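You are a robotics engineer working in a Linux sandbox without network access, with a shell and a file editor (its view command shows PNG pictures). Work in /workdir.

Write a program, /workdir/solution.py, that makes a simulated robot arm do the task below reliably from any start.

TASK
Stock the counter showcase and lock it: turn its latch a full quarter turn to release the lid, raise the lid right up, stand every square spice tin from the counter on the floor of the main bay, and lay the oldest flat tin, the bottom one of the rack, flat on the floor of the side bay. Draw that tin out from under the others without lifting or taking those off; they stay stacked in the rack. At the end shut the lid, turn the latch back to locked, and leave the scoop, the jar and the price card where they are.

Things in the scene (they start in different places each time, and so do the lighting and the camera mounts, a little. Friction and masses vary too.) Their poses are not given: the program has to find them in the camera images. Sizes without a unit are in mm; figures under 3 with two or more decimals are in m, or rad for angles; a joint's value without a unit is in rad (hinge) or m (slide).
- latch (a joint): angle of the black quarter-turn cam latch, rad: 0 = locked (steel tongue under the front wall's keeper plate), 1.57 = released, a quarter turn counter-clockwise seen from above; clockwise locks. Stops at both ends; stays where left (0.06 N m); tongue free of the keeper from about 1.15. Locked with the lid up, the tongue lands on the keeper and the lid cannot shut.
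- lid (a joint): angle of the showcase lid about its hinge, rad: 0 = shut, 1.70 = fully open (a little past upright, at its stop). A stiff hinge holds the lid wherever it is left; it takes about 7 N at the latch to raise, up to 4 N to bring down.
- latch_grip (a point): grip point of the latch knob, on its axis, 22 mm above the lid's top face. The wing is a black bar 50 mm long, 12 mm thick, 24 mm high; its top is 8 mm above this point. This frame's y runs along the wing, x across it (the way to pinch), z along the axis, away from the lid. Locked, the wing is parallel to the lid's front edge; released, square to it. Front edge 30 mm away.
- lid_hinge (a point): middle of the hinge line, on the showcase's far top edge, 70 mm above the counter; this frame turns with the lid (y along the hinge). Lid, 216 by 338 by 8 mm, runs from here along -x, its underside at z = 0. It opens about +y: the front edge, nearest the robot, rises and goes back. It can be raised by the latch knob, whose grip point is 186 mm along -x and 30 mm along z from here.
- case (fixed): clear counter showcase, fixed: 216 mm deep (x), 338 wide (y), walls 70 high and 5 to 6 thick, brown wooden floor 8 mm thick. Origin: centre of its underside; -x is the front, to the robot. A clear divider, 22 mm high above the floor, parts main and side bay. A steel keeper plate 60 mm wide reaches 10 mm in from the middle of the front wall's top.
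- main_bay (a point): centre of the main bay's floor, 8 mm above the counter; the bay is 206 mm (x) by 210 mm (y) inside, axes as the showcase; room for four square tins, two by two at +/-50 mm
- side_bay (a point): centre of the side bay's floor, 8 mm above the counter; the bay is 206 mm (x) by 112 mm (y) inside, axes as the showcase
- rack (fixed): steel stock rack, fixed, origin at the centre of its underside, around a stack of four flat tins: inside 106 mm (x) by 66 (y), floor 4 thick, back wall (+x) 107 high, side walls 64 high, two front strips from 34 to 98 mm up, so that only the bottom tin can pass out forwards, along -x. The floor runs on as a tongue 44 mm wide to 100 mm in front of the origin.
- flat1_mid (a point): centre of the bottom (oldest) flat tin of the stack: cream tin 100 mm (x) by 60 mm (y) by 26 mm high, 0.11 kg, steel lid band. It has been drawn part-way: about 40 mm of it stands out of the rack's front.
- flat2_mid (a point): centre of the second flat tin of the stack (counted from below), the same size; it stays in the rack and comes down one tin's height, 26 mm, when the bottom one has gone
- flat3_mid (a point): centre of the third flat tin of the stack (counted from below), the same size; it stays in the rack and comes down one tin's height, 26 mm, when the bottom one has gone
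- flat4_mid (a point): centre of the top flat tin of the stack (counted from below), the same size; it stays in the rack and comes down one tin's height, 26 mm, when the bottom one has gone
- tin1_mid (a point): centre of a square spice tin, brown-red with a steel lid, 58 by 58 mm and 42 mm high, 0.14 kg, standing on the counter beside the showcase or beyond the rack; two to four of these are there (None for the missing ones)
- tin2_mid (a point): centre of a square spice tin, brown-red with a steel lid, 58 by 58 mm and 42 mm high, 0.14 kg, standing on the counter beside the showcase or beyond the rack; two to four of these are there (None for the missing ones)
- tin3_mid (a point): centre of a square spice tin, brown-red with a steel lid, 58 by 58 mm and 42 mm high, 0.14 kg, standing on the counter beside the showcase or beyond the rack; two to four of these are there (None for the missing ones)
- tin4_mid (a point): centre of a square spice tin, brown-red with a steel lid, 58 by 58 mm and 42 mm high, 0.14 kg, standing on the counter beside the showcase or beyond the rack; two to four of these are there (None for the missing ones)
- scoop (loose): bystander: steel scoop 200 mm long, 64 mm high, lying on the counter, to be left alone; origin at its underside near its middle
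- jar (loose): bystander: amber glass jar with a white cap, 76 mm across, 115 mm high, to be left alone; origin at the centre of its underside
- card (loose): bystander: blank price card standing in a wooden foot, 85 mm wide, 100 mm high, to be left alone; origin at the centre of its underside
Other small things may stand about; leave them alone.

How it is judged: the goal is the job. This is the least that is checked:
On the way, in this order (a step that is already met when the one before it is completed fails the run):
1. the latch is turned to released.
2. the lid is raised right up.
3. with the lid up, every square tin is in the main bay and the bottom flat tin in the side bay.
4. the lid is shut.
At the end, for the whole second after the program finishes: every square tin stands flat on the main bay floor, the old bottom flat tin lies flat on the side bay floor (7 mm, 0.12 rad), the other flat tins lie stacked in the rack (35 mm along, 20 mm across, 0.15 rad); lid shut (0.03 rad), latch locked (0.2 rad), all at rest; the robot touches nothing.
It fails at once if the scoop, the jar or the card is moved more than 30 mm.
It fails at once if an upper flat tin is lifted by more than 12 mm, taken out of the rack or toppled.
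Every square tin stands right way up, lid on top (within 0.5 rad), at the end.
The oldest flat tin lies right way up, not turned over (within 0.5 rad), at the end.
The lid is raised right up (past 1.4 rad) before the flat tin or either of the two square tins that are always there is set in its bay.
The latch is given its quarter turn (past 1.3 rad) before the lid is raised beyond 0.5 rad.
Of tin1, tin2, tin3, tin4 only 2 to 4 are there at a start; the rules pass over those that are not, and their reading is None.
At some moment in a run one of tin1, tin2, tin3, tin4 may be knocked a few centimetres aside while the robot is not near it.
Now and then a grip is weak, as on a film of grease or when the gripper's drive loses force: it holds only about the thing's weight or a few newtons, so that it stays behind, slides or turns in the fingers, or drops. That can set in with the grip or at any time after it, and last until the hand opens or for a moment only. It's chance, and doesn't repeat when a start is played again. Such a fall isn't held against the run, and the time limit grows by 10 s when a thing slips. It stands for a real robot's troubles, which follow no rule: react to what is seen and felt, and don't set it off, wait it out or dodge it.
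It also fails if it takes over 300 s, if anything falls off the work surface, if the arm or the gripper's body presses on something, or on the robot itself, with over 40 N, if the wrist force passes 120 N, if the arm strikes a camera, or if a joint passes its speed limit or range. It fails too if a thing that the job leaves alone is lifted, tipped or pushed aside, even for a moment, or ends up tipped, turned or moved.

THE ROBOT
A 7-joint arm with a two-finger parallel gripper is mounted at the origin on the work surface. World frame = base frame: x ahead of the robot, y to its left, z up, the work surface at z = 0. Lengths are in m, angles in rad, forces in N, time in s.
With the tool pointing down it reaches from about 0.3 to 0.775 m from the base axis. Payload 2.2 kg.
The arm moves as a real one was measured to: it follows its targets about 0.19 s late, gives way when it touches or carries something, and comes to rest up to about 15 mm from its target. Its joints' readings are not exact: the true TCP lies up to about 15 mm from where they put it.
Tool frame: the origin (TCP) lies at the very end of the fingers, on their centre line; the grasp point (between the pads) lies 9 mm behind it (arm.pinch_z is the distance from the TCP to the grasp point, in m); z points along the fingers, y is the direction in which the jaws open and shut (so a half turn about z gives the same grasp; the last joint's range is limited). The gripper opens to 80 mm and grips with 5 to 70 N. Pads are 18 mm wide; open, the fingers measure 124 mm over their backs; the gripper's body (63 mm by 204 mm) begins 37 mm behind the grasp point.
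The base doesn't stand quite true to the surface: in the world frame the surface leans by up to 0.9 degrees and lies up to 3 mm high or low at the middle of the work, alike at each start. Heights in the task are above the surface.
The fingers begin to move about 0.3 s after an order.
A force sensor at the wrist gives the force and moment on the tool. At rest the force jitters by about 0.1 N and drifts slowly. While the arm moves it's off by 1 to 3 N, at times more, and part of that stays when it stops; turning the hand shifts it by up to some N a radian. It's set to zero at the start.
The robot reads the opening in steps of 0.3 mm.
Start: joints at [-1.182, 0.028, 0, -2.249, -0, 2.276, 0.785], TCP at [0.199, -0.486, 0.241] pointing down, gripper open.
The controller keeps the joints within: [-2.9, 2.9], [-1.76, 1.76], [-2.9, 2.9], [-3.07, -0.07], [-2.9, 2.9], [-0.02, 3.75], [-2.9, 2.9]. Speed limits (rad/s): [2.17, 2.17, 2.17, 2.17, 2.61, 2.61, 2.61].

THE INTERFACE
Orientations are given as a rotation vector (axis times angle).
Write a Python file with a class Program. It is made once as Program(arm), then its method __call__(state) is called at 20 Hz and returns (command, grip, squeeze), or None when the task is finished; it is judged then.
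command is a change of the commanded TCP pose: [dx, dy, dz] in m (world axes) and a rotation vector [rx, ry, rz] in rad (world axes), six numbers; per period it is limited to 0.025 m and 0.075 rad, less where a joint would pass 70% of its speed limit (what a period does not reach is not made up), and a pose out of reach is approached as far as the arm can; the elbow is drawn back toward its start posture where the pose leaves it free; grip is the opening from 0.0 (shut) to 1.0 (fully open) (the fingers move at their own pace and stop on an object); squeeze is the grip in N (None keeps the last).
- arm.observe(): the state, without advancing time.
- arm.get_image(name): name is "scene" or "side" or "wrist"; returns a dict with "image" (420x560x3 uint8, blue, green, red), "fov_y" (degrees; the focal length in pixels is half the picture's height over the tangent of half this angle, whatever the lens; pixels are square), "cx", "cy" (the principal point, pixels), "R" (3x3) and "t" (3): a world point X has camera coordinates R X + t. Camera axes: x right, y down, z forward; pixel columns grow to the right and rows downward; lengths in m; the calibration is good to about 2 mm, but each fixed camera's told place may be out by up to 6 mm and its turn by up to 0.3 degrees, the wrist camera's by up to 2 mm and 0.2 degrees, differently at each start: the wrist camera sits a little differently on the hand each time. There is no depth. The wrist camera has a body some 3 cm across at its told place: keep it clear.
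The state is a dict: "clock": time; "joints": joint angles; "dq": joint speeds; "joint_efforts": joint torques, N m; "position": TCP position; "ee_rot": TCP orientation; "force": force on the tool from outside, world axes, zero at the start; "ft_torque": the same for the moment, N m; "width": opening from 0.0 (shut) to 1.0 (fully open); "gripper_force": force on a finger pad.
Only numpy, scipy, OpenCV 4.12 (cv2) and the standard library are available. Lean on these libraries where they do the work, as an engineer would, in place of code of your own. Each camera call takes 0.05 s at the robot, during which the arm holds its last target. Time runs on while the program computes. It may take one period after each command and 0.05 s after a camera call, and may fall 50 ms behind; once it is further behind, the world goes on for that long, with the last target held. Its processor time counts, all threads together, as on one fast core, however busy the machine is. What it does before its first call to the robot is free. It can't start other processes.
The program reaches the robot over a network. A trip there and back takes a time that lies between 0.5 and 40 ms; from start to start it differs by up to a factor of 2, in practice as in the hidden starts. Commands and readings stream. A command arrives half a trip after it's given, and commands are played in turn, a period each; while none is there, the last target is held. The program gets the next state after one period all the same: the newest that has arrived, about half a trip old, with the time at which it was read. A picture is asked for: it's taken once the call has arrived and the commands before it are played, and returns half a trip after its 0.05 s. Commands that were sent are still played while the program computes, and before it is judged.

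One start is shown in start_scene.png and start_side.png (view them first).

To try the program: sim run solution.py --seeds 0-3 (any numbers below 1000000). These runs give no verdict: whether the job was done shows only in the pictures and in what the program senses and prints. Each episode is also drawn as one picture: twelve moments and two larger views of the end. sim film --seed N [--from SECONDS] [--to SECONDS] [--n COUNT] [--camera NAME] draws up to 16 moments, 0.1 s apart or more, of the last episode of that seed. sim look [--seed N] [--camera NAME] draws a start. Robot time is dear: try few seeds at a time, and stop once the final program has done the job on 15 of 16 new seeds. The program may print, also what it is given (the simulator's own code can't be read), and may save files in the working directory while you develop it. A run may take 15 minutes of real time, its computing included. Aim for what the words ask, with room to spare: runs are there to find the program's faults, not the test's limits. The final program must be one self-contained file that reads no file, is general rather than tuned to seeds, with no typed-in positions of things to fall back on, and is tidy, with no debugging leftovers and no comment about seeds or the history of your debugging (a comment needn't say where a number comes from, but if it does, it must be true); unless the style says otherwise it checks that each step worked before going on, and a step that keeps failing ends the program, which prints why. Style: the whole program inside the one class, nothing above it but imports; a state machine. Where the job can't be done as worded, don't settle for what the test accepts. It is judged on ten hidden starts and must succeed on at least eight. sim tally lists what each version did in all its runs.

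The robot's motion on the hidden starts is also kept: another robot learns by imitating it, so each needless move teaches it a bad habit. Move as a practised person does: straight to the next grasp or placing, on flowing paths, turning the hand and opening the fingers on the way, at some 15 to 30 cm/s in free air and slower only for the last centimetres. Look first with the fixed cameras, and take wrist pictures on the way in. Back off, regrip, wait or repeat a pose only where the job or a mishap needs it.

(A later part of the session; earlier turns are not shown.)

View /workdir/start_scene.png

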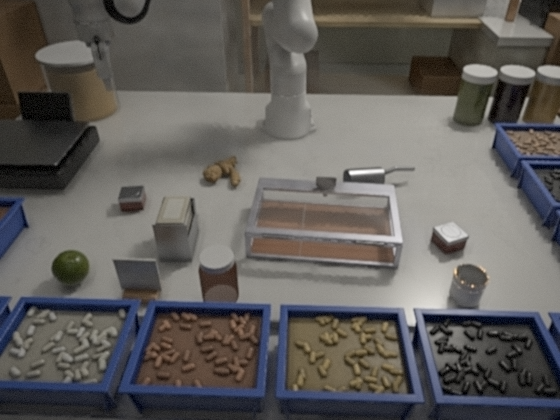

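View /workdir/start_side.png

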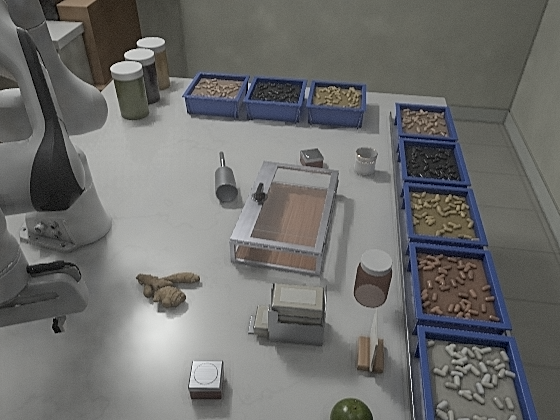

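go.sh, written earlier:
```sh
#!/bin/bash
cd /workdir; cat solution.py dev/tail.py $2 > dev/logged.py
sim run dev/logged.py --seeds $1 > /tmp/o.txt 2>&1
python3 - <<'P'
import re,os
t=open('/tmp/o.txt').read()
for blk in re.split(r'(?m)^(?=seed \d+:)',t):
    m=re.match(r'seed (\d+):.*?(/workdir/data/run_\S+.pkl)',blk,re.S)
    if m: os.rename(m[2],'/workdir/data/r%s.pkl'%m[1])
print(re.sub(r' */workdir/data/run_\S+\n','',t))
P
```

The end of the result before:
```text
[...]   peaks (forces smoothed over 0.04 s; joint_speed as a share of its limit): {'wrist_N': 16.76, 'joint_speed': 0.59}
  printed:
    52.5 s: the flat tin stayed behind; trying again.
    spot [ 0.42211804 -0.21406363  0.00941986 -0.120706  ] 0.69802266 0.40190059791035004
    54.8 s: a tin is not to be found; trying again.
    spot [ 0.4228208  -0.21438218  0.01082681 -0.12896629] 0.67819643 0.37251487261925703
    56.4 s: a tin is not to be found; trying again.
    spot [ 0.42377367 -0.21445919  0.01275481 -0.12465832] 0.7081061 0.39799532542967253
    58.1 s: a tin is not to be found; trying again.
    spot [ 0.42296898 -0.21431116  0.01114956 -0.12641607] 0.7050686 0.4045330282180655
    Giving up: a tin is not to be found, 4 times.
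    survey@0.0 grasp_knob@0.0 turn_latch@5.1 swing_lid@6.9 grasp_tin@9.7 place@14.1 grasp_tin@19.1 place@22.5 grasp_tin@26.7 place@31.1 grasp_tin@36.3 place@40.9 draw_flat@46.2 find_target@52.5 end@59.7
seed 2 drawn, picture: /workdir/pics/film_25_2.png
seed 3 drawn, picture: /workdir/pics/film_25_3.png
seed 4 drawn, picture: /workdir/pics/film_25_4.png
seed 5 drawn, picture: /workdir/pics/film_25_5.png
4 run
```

```bash
cd /workdir; cat -n solution.py | sed -n 1,480p
```

```bash
cd /workdir; cat -n solution.py | sed -n 481,860p
```

```bash
cd /workdir; cat -n solution.py | sed -n '861,$p'; cd dev; for f in go.sh tail.py show.py fits.py ov.py ed.py; do echo "## $f"; cat $f; done
```

```text
     1	from collections import Counter, deque
     2	from types import SimpleNamespace
     3	
     4	import cv2
     5	import numpy as np
     6	from scipy.spatial import cKDTree
     7	from scipy.spatial.transform import Rotation
     8	
     9	
    10	class Program:
    11	    """Stocks the showcase and locks it.
    12	
    13	    A state machine: each state is a generator that yields once per control period and returns
    14	    the next state, or None to end. States move a reference pose, which servo() makes the arm follow.
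    15	
    16	    A hand pose is (x, y, z, yaw, tilt, roll) of the TCP: at zero angles the fingers point down with
    17	    the wrist camera on the +x side, and tilt swings the fingertips towards the camera's side.
    18	    A thing's pose is (x, y, z, yaw) of the centre of its underside.
    19	    """
    20	
    21	    # Sizes of things
    22	    TIN, TIN_H = 0.058, 0.042
    23	    FLAT_L, FLAT_W, FLAT_H = 0.100, 0.060, 0.026
    24	    CASE_X, CASE_Y, WALL_H, FLOOR_H, LID_TOP = 0.108, 0.169, 0.070, 0.008, 0.078
    25	    BAY_X, BAY_Y, DIVIDER_Y = 0.103, 0.164, -0.049
    26	    HINGE, KNOB, WING = np.array([0.108, 0, 0.070]), np.array([-0.186, 0, 0.030]), 0.012
    27	    LID_OPEN, RELEASED = 1.70, np.pi / 2
    28	    RACK_FRONT, RACK_FLOOR, STACK_TOP, FLAT_OUT = -0.056, 0.004, 0.108, 0.040
    29	
    30	    # The arm: modified Denavit-Hartenberg rows (a, d, alpha), speed limits, and its lag
    31	    LINKS = ((0, 0.333, 0), (0, 0, -np.pi / 2), (0, 0.316, np.pi / 2), (0.0825, 0, np.pi / 2),
    32	             (-0.0825, 0.384, -np.pi / 2), (0, 0, np.pi / 2), (0.088, 0, np.pi / 2))
    33	    JOINT_SPEEDS = np.array([2.17] * 4 + [2.61] * 3)
    34	    PERIOD, LAGS, JOINT_LAG = 0.05, (0.27, 0.335, 0.40), 0.18
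    35	    HEAD_START = np.array([0.09, 0, 0.09, 0, 0.09, 0, 0.08])  # of the quicker joints, s
    36	    OPENING = 0.080
    37	    FINGERTIPS = 284.1, 316.9, 264.0  # open, in the wrist picture: middle column, row, gap
    38	
    39	    # Motion: a radian of turning counts as LEVER metres of path
    40	    SPEED, ACCELERATION, LEVER = 0.30, 0.7, 0.22
    41	
    42	    # Grips and places
    43	    TIN_DEPTH, FLAT_DEPTH = 0.016, 0.013  # of the fingertips below the top of the tin
    44	    WING_OFFSET = 0.009                   # towards the lid's front edge, to keep the hand's body off it
    45	    DRAW_TILT = 0.6                       # keeps the wrist camera off the stack
    46	    DRAWN_TO = -0.158                     # flat tin's centre in the rack's frame: room for an upright hand
    47	    FLAT_ROLL = -0.1                      # lifts the hand's body off the side wall
    48	    SLOT_X, SLOT_Y, SIDE_SLOT = 0.044, (0.005, 0.100), (-0.015, -0.100)
    49	    TRIES = 4
    50	
    51	    # Kinds of model feature. Edges: any step, a thin line, a step in colour, a dark thing's outline.
    52	    EDGE, LINE, TINT, RIM = -1, -2, -3, -4
    53	    # Colours, numbered as their score maps.
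    54	    RED, NOT_RED, WOOD, CREAM, DARK = 8, 9, 10, 11, 12
    55	
    56	    def __init__(self, arm):
    57	        self.arm = arm
    58	        self.build_models()
    59	        self.activity = self.survey()
    60	        self.failures = Counter()
    61	        self.state = self.ref = None
    62	        self.opening, self.squeeze = self.OPENING, 20.0
    63	        self.bias, self.expected_bias, self.error, self.hold_back = np.zeros((4, 6))
    64	        self.neutral = None
    65	        self.rest_force = np.zeros(3)
    66	        self.in_contact = False
    67	        self.history = deque(maxlen=12)
    68	        self.lid, self.latch = 0.0, 0.0
    69	        self.tins, self.stocked = [], []
    70	        self.flat_stocked = self.closing = False
    71	        self.target = self.held = None
    72	
    73	    def __call__(self, state):
    74	        self.state = state
    75	        if self.ref is None:
    76	            self.start_servo()
    77	        while self.activity is not None:
    78	            try:
    79	                next(self.activity)
    80	                return self.servo(), self.opening / self.OPENING, self.squeeze
    81	            except StopIteration as finished:
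    82	                self.activity = finished.value and finished.value()
    83	        return None
    84	
    85	    def retry(self, why, state):
    86	        """Go to a state after a mishap, or end the program if the same one keeps happening."""
    87	        self.failures[why] += 1
    88	        if self.failures[why] >= self.TRIES:
    89	            print(f"Giving up: {why}, {self.TRIES} times.")
    90	            return None
    91	        print(f"{self.state['clock']:.1f} s: {why}; trying again.")
    92	        return state
    93	
    94	    # ----------------------------------------------------------------- states
    95	
    96	    def survey(self):
    97	        """Find everything with the fixed cameras."""
    98	        yield
    99	        views = self.fixed_views()
   100	        self.calibrate_wrist_camera()
   101	        case, case_scores = self.find_fixture(views, self.case_far)
   102	        rack, rack_scores = self.find_fixture(views, self.rack_far)
   103	        if case_scores.mean() < 0.5 or rack_scores.mean() < 0.4:
   104	            return self.retry("the showcase or the rack is not to be seen", self.survey)
   105	        self.case_seen, self.rack = case, rack
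   106	        # The joint readings err differently from place to place, so the showcase is tracked
   107	        # separately at the shut lid's knob, at the open lid's knob, and in the bays.
   108	        self.case_shut, self.case_open, self.case = self.track(case), self.track(case), self.track(case)
   109	        self.flat = self.track(np.r_[self.to_world(rack, (-self.FLAT_OUT, 0, self.RACK_FLOOR)), rack[3]])
   110	        self.tins = [self.track(pose) for pose in self.find_tins(views)]
   111	        if not 2 <= len(self.tins) <= 4:
   112	            return self.retry("two to four square tins are not to be seen", self.survey)
   113	        self.bystanders = cKDTree(self.find_bystanders(views))
   114	        return self.grasp_knob
   115	
   116	    def grasp_knob(self):
   117	        """Pinch the latch's wing, wherever lid and latch stand."""
   118	        lid_shut = self.lid < self.LID_OPEN / 2
   119	        case = self.case_shut if lid_shut else self.case_open
   120	        model = self.lid_model(self.lid, self.latch)
   121	        self.opening = 0.044
   122	        arrived = yield from self.reach(
   123	            lambda: self.knob_pose(self.lid, self.latch), lambda: self.sight(case, model, (0.018, 0.018, 0.012), 0.025),
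   124	            looks=(0.12, 0.08) if self.lid < 0.1 else (0.09, 0.06), drop=0.07 if self.lid < 0.1 else 0.055,
   125	            entry=0.025 if self.lid < 0.1 else 0.035)
   126	        if self.lid < 0.1 and not self.closing:
   127	            self.case_open.pose = self.case.pose = self.case_shut.pose
   128	        if not arrived or not (yield from self.pinch(self.WING, 10)):
   129	            return self.retry("the latch knob was missed", self.find_knob)
   130	        self.yield_to_knob(case)
   131	        self.squeeze = 30
   132	        if self.closing:
   133	            return self.swing_lid if self.lid > 0.02 else self.turn_latch
   134	        return self.turn_latch if self.lid < 0.1 else self.swing_lid
   135	
   136	    def turn_latch(self):
   137	        """Turn the wing against its stop."""
   138	        goal, beyond = (0.0, -0.05) if self.closing else (self.RELEASED, 0.05)
   139	        press = self.ref - self.knob_pose(0, self.latch)
   140	        self.in_contact = True
   141	        path = [self.knob_pose(0, a) + press for a in np.linspace(self.latch, goal + beyond, 30)]
   142	        for _ in self.follow(path):
   143	            yield
   144	        yield from self.settle(0.6, lambda: abs(self.hand_yaw() - self.ref[3] + beyond) < 0.03)
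   145	        self.latch = np.clip(self.hand_yaw() - self.case_shut.pose[3] + np.pi / 2, 0, self.RELEASED)
   146	        if abs(self.latch - goal) > 0.12 or not self.holds(self.WING, 0.003):
   147	            return self.retry("the latch did not turn fully", self.find_knob)
   148	        self.latch = goal
   149	        self.yield_to_knob(self.case_shut)
   150	        return self.finish if self.closing else self.swing_lid
   151	
   152	    def swing_lid(self):
   153	        """Carry the knob round the hinge to the lid's stop; the wing pivots between the pads."""
   154	        goal, way = (0.0, -1) if self.closing else (self.LID_OPEN, 1)
   155	        self.in_contact = True
   156	        path = [self.ref] + [self.knob_pose(a, self.RELEASED) for a in np.linspace(self.lid, goal + 0.13 * way, 40)[3:]]
   157	        at_stop = False
   158	        for _ in self.follow(path, speed=0.22, slow=0.035, creep=0.04, linger=0.4):
   159	            yield
   160	            if not self.holds(self.WING, 0.005):
   161	                return self.retry("the knob slipped from the fingers", self.find_knob)
   162	            self.lid = np.clip(self.hand_lid_angle(), 0, self.LID_OPEN)
   163	            resistance = -way * self.force() @ self.rot_z(self.case.pose[3]) @ (np.sin(self.lid), 0, np.cos(self.lid))
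   164	            at_stop = abs(self.lid - goal) < 0.06 and resistance > (9 if self.closing else 13)
   165	            if at_stop or np.linalg.norm(self.force()) > 35:
   166	                break
   167	        if not at_stop:
   168	            return self.retry("the lid did not reach its stop", self.find_knob)
   169	        self.lid = goal
   170	        if self.closing:
   171	            self.ref[:3] = self.expected[:3]
   172	            return self.turn_latch
   173	        self.case_open.pose = self.case_open.pose + np.r_[self.position() - self.knob_pose(goal, self.RELEASED)[:3], 0]
   174	        yield from self.let_go(0.044)
   175	        return self.next_job()
   176	
   177	    def find_knob(self):
   178	        """After a mishap: let go, rise, and look how lid and latch stand."""
   179	        yield from self.let_go(0.044)
   180	        yield from self.rise(0.07)
   181	        yield from self.settle(0.4)
   182	        self.read_lid_and_latch()
   183	        return self.grasp_knob
   184	
   185	    def next_job(self):
   186	        """Square tins first, ending near the rack: the hand needs their room to draw the flat one."""
   187	        if self.tins:
   188	            self.target = max(self.tins, key=lambda tin: np.linalg.norm(tin.pose[:2] - self.rack[:2]))
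   189	            self.slot = self.choose_slot()
   190	            if self.slot is None:
   191	                self.target = max(self.stocked, key=self.off_slot)
   192	                self.set_stocked(self.target, False)
   193	                self.slot = self.choose_slot()
   194	            return self.grasp_tin if self.slot else self.retry("the main bay has no room", self.find_target)
   195	        if not self.flat_stocked:
   196	            self.target = self.flat
   197	            return self.grasp_flat if self.flat_is_free() else self.draw_flat
   198	        self.target, self.closing = None, True
   199	        return self.audit
   200	
   201	    def grasp_tin(self):
   202	        tin = self.target
   203	        turn, depth, self.opening = self.choose_grip(tin)
   204	
   205	        def grip():
   206	            return np.r_[tin.pose[:3] + (0, 0, self.TIN_H - depth), tin.pose[3] + turn, 0, 0]
   207	
   208	        tin.spread = self.track(tin.pose).spread
   209	        arrived = yield from self.reach(grip, lambda: self.sight_tin(tin), (0.19, 0.14, 0.095), 0.08, depth + 0.008)
   210	        if not arrived or not (yield from self.pinch(self.TIN, 50, self.recheck_stocked)):
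   211	            return self.retry("a square tin was missed", self.find_target)
   212	        self.slot = self.choose_slot()
   213	        if self.slot is None:
   214	            return self.retry("the main bay has no room", self.find_target)
   215	        self.take(tin.pose, (self.TIN, self.TIN, self.TIN_H))
   216	        return self.place
   217	
   218	    def draw_flat(self):
   219	        """Pinch the bottom tin's free end and slide it out, righting the hand as the rack falls behind."""
   220	        def grip(drawn=0.0):
   221	            tilt = np.interp(self.flat_out() - drawn, (self.DRAWN_TO, -0.055), (0, self.DRAW_TILT))
   222	            point = self.to_world(self.flat.pose, (0.013 - self.FLAT_L / 2, 0, 0.016))
   223	            return self.pinching(point - drawn * self.rot_z(self.rack[3])[:, 0], self.flat.pose[3], tilt)
   224	
   225	        self.opening = self.OPENING
   226	        arrived = yield from self.reach(grip, self.sight_flat, (0.17, 0.12, 0.085), 0.06, 0.03)
   227	        if not arrived or not (yield from self.pinch(self.FLAT_W, 20)):
   228	            return self.retry("the flat tin's end was missed", self.find_target)
   229	        self.in_contact = False
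   230	        start, distance = self.flat_out(), self.flat_out() - self.DRAWN_TO
   231	        path = np.array([grip(drawn) for drawn in np.linspace(0, distance + 0.004, 30)])
   232	        sink = np.interp(np.linspace(start, self.DRAWN_TO, 30), (-0.15, -0.11), (self.RACK_FLOOR, 0))
   233	        path[:, 2] -= sink - sink[0]
   234	        for _ in self.follow(path, speed=0.14, linger=0.15):
   235	            yield
   236	            if np.linalg.norm(self.force()) > 25:
   237	                self.halt()
   238	                return self.retry("the flat tin stuck", self.find_target)
   239	            if not self.holds(self.FLAT_W, 0.006):
   240	                return self.retry("the flat tin stayed behind", self.find_target)
   241	        self.flat.pose = self.flat.pose - np.r_[self.rot_z(self.rack[3])[:2, 0] * distance, sink[-1] - sink[0], 0]
   242	        self.flat.spread += np.diag([0.01, 0.005, 0.001, 0.05]) ** 2
   243	        yield from self.let_go(0.076)
   244	        if not self.sight(self.flat, self.flat_near, (0.021, 0.009, 0)) or not self.flat_is_free():
   245	            return self.retry("the flat tin stayed behind", self.find_target)
   246	        return self.shift_grip
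   247	
   248	    def shift_grip(self):
   249	        """Slide the open fingers to the flat tin's middle, where it will hang level."""
   250	        for _ in self.follow([self.ref, self.flat_grip()], speed=0.12):
   251	            yield
   252	        return (yield from self.take_flat())
   253	
   254	    def grasp_flat(self):
   255	        """Pick the flat tin up from above, when it lies free."""
   256	        self.opening = 0.074
   257	        turns = (0, np.pi, -np.pi) if self.flat_out() < 2 * self.DRAWN_TO or self.in_case(self.flat.pose) else (0,)
   258	        turn = min(turns, key=lambda turn: self.grip_cost(self.flat_grip(turn), self.opening, 0))
   259	        if not (yield from self.reach(lambda: self.flat_grip(turn), self.sight_flat, (0.17, 0.12, 0.085), 0.06, 0.022)):
   260	            return self.retry("the flat tin was missed", self.find_target)
   261	        return (yield from self.take_flat())
   262	
   263	    def take_flat(self):
   264	        if not (yield from self.pinch(self.FLAT_W, 50)):
   265	            return self.retry("the flat tin was missed", self.find_target)
   266	        self.take(self.flat.pose, (self.FLAT_L, self.FLAT_W, self.FLAT_H))
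   267	        self.slot = (*self.SIDE_SLOT, 0.0)
   268	        return self.place
   269	
   270	    def place(self):
   271	        """Carry the tin in the hand to its slot, and lower it until the floor is felt."""
   272	        held, thing = self.held, self.target
   273	        roll = self.FLAT_ROLL if thing is self.flat else 0.0
   274	
   275	        def hand():
   276	            pose = np.r_[0, 0, 0, self.case.pose[3] + self.slot[2], 0, roll]
   277	            floor = self.to_world(self.case.pose, (*self.slot[:2], self.FLOOR_H + abs(roll) * held.size[1] / 2))
   278	            pose[:3] = floor - self.rotation(pose).apply(held.offset)
   279	            return pose
   280	
   281	        def look():
   282	            return self.sight(self.case, self.bays_near, (0.009, 0.009, 0), 0.01)
   283	
   284	        self.case.spread = np.diag([0.007, 0.007, 0.0015, 0.01]) ** 2
   285	        if not self.stocked:
   286	            self.case.pose[2] = (self.case.pose[2] + thing.pose[2]) / 2
   287	        arrived = yield from self.reach(hand, look, (0.16, 0.115), 0.075, 0.045, must_see=False)
   288	        arrived = arrived and (yield from self.touch_down())
   289	        thing.pose = np.r_[self.position() + self.measured_rotation().apply(held.offset), self.hand_yaw()]
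   290	        if not self.holds(held.size[1], 0.008):
   291	            self.held = None
   292	            return self.retry("a tin slipped from the fingers", self.find_target)
   293	        if not arrived:
   294	            return self.retry("a tin met something on its way down", self.lift_again)
   295	        self.held = None
   296	        self.case.pose[2] += np.clip(self.position()[2] - hand()[2], -0.005, 0.005) / 2
   297	        thing.pose[2] = self.case.pose[2] + self.FLOOR_H
   298	        self.set_stocked(thing, True)
   299	        yield from self.let_go(held.size[1] + 0.010, self.recheck_counter)
   300	        return self.next_job()
   301	
   302	    def lift_again(self):
   303	        """The way down was blocked: lift the tin, and look for room again."""
   304	        yield from self.rise(max(0.15 - self.ref[2], 0.01))
   305	        yield from self.settle(0.3)
   306	        self.sight(self.case, self.bays_near, (0.012, 0.012, 0), 0.01)
   307	        if self.target is not self.flat:
   308	            view = self.wrist_view()
   309	            for tin in self.stocked:
   310	                self.spot(view, tin, 0.06)
   311	            self.recheck_stocked()
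   312	            self.slot = self.choose_slot() or self.slot
   313	        return self.place
   314	
   315	    def find_target(self):
   316	        """After a mishap: let go, rise over where the tin should be, and look where it has got to."""
   317	        thing = self.target
   318	        yield from self.let_go(min(self.OPENING, self.width() + 0.012) if self.in_contact else self.OPENING)
   319	        self.opening = self.OPENING
   320	        lookout = np.r_[thing.pose[:2], max(self.ref[2], self.case.pose[2] + 0.17), self.ref[3], 0, 0]
   321	        for _ in self.follow(self.route(lookout, 0), linger=0.35):
   322	            yield
   323	        view = self.wrist_view()
   324	        self.fixed_views()
   325	        thing.pose[2] = self.case.pose[2] + self.FLOOR_H * self.in_case(thing.pose)
   326	        if not self.spot(view, thing, 0.11):
   327	            return self.retry("a tin is not to be found", self.find_target)
   328	        self.set_stocked(thing, self.lies_in_bay(thing))
   329	        return self.next_job()
   330	
   331	    def audit(self):
   332	        """On the way up to the knob, see that every tin is in its bay."""
   333	        return (yield from self.grasp_knob())
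   334	
   335	    def finish(self):
   336	        """Let go of the knob, rise clear, and see that all is shut and locked."""
   337	        yield from self.let_go(0.044)
   338	        yield from self.rise(0.07)
   339	        yield from self.settle(0.3)
   340	        self.read_lid_and_latch()
   341	        if self.lid > 0.05 or self.latch > 0.15:
   342	            return self.retry("the showcase is not locked", self.grasp_knob)
   343	        print("The showcase is stocked and locked.")
   344	        return None
   345	
   346	    # ------------------------------------------------------ grips and places
   347	
   348	    def pinching(self, point, yaw, tilt=0.0):
   349	        """The hand pose that has its grasp point at the given point."""
   350	        pose = np.r_[point, yaw, tilt, 0]
   351	        pose[:3] += self.rotation(pose).apply((0, 0, self.arm.pinch_z))
   352	        return pose
   353	
   354	    def case_at_knob(self, lid):
   355	        share = np.clip(lid / self.LID_OPEN, 0, 1)
   356	        return (1 - share) * self.case_shut.pose + share * self.case_open.pose
   357	
   358	    def knob_pose(self, lid, latch):
   359	        case = self.case_at_knob(lid)
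   360	        point = self.HINGE + self.rot_y(lid) @ (self.KNOB + self.rot_z(latch) @ (0, self.WING_OFFSET, 0))
   361	        return self.pinching(self.to_world(case, point), case[3] - np.pi / 2 + latch)
   362	
   363	    def yield_to_knob(self, case):
   364	        """The pinched wing has drawn the hand to where it really is, across the jaws."""
   365	        across = self.measured_rotation().apply((0, 1, 0)) * (1, 1, 0)
   366	        slip = -across * (across @ self.error[:3])
   367	        case.pose = case.pose + np.r_[slip, 0]
   368	        self.ref = self.ref + np.r_[slip, 0, 0, 0]
   369	
   370	    def hand_lid_angle(self):
   371	        """The lid's angle, from where the hand that holds its knob is."""
   372	        x, _, z = self.to_local(self.case_at_knob(self.lid), self.position() + (0, 0, self.arm.pinch_z)) - self.HINGE
   373	        return np.arctan2(z, -x) - np.arctan2(self.KNOB[2], self.WING_OFFSET - self.KNOB[0])
   374	
   375	    def flat_out(self):
   376	        """Where the flat tin's centre is along the rack's x."""
   377	        return self.to_local(self.rack, self.flat.pose[:3])[0]
   378	
   379	    def flat_is_free(self):
   380	        x, y, _ = self.to_local(self.rack, self.flat.pose[:3])
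   381	        return x < self.DRAWN_TO + 0.012 or abs(y) > 0.06
   382	
   383	    def flat_grip(self, turn=0.0):
   384	        """At the flat tin's middle, or just short of it if that would bring the camera to the rack."""
   385	        short = self.flat_out() - self.DRAWN_TO
   386	        point = self.to_world(self.flat.pose, (-short * (0 < short < 0.012), 0, self.FLAT_H - self.FLAT_DEPTH))
   387	        return np.r_[point, self.flat.pose[3] + turn, 0, 0]
   388	
   389	    def set_stocked(self, thing, stocked):
   390	        if thing is self.flat:
   391	            self.flat_stocked = stocked
   392	            return
   393	        self.tins, self.stocked = ([tin for tin in tins if tin is not thing] for tins in (self.tins, self.stocked))
   394	        (self.stocked if stocked else self.tins).append(thing)
   395	
   396	    def lies_in_bay(self, thing):
   397	        """Whether a tin that was seen level is on the floor of its own bay."""
   398	        _, y, z = self.to_local(self.case.pose, thing.pose[:3])
   399	        return bool(self.in_case(thing.pose, -0.02) and z < 0.02 and (y < self.DIVIDER_Y) == (thing is self.flat))
   400	
   401	    def off_slot(self, tin):
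   402	        x, y, _ = self.to_local(self.case.pose, tin.pose[:3])
   403	        return np.hypot(abs(x) - self.SLOT_X, np.abs(y - np.array(self.SLOT_Y)).min())
   404	
   405	    def choose_slot(self):
   406	        """Where the target goes, as (x, y, hand's yaw) in the showcase's frame: one of two by two slots,
   407	        or the nearest free place to it. The far row is used only if the near one won't do, and is
   408	        filled with the wrist camera turned away from the open lid."""
   409	        slots = [np.array([x, y]) for x in (-self.SLOT_X, self.SLOT_X) for y in self.SLOT_Y]
   410	        taken = np.zeros((240, 240), np.uint8)
   411	        corner = np.array([-0.12, -0.06])
   412	        square = self.box_corners((-self.TIN / 2,) * 3, (self.TIN / 2,) * 3)
   413	        for tin in self.stocked:
   414	            outline = self.to_local(self.case.pose, self.to_world(tin.pose, square))[:, :2]
   415	            cv2.fillConvexPoly(taken, cv2.convexHull(np.rint((outline - corner) * 1000).astype(np.int32)), 1)
   416	            slots.pop(np.linalg.norm(slots - outline.mean(0), axis=1).argmin())
   417	        if not slots:
   418	            return None
   419	        near = [slot for slot in slots if slot[0] < 0]
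   420	        row = [slot for slot in slots if slot[0] > 0 and len(self.tins) > len(near)] or near
   421	        slot = min(row, key=lambda s: abs(s[1] - self.to_local(self.case.pose, self.target.pose[:3])[1]))
   422	        x, y = np.meshgrid(*(np.arange(240) / 1000 + c for c in corner))
   423	        inside = (x > -0.066 + 0.008 * (y < 0.068)) & (x < 0.052) & (y > -0.011) & (y < 0.104)
   424	        for gap, fingers in ((0.008, 0.022), (0.005, 0.018), (0.005, 0.005)):
   425	            tin, jaws = (round((self.TIN + 2 * margin) * 1000) | 1 for margin in (gap, fingers))
   426	            blocked = cv2.dilate(taken, np.ones((tin, tin))) | cv2.dilate(taken, np.ones((jaws, 27)))
   427	            distance = np.where(inside & (blocked == 0), np.hypot(x - slot[0], y - slot[1]), 1)
   428	            best = np.unravel_index(distance.argmin(), distance.shape)
   429	            if distance[best] < 0.045:
   430	                return x[best], y[best], np.pi if x[best] > 0 else 0.0
   431	        return None
   432	
   433	    def choose_grip(self, tin):
   434	        """Which way round, how deep and how wide to grip a square tin."""
   435	        options = []
   436	        for turn in (np.arange(-3, 4) + round((self.ref[3] - tin.pose[3]) / (np.pi / 2))) * np.pi / 2:
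   437	            for depth, opening, cost in ((self.TIN_DEPTH, self.OPENING, 0), (self.TIN_DEPTH - 0.004, self.OPENING, 0.4),
   438	                                         (self.TIN_DEPTH - 0.004, 0.068, 1.5)):
   439	                pose = np.r_[tin.pose[:3] + (0, 0, self.TIN_H - depth), tin.pose[3] + turn, 0, 0]
   440	                options.append((cost + self.grip_cost(pose, opening, self.slot[2]), turn, depth, opening))
   441	        return min(options)[1:]
   442	
   443	    def grip_cost(self, pose, opening, slot_yaw):
   444	        """Turning of the hand on the way there and on to the slot, and want of room at the grip."""
   445	        if abs(np.pi / 4 + np.arctan2(pose[1], pose[0]) - pose[3]) > 2.6:
   446	            return np.inf
   447	        turning = abs(pose[3] - self.ref[3]), abs(pose[3] - self.case.pose[3] - slot_yaw)
   448	        points = self.hand_points(pose[None], opening)
   449	        room, loose_room = self.clearance(points, self.obstacles())[0], self.bystanders.query(points[0])[0].min()
   450	        return sum(turning) + 0.3 * max(turning) + 400 * max(0.014 - room, 0) + 150 * max(0.03 - loose_room, 0)
   451	
   452	    def take(self, pose, size):
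   453	        """Note how a tin sits in the hand; the jaws have centred it."""
   454	        offset = self.measured_rotation().inv().apply(pose[:3] - self.position()) * (1, 0, 1)
   455	        self.held = SimpleNamespace(offset=offset, size=size)
   456	
   457	    # ----------------------------------------------------------------- moves
   458	
   459	    def reach(self, goal, look, looks, drop, entry, must_see=True):
   460	        """Go to goal() by a clear path that ends with a straight drop. Calls look() at the given
   461	        distances from it and steers by the result. Enters the last `entry` metres only when lined up."""
   462	        path = self.route(goal(), drop)
   463	        looks, seen, spare_looks, waited = list(looks), not must_see, 3, 0
   464	        shift, gate = np.zeros(6), SimpleNamespace(at=entry)
   465	        self.in_contact = False
   466	        for left, steered in self.follow(path, shift, gate, slow=0.02, creep=0.035 if self.held else 0.07):
   467	            if left > entry + 0.01:
   468	                self.rest_force += 0.25 * self.force()
   469	            yield
   470	            if self.held and not self.holds(self.held.size[1], 0.008):
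   471	                return False
   472	            if np.linalg.norm(self.force()) > 8:
   473	                self.halt()
   474	                return np.linalg.norm(self.position() - goal()[:3]) < (0.015 if self.held else 0.006)
   475	            waiting = gate.at and left < entry + 0.002
   476	            waited += bool(waiting)
   477	            if looks and np.linalg.norm(self.position() - goal()[:3]) < looks[0] and left < looks[0] + 0.05:
   478	                looks.pop(0)
   479	                seen = look() or seen
   480	            elif waiting and not looks and not seen:
```

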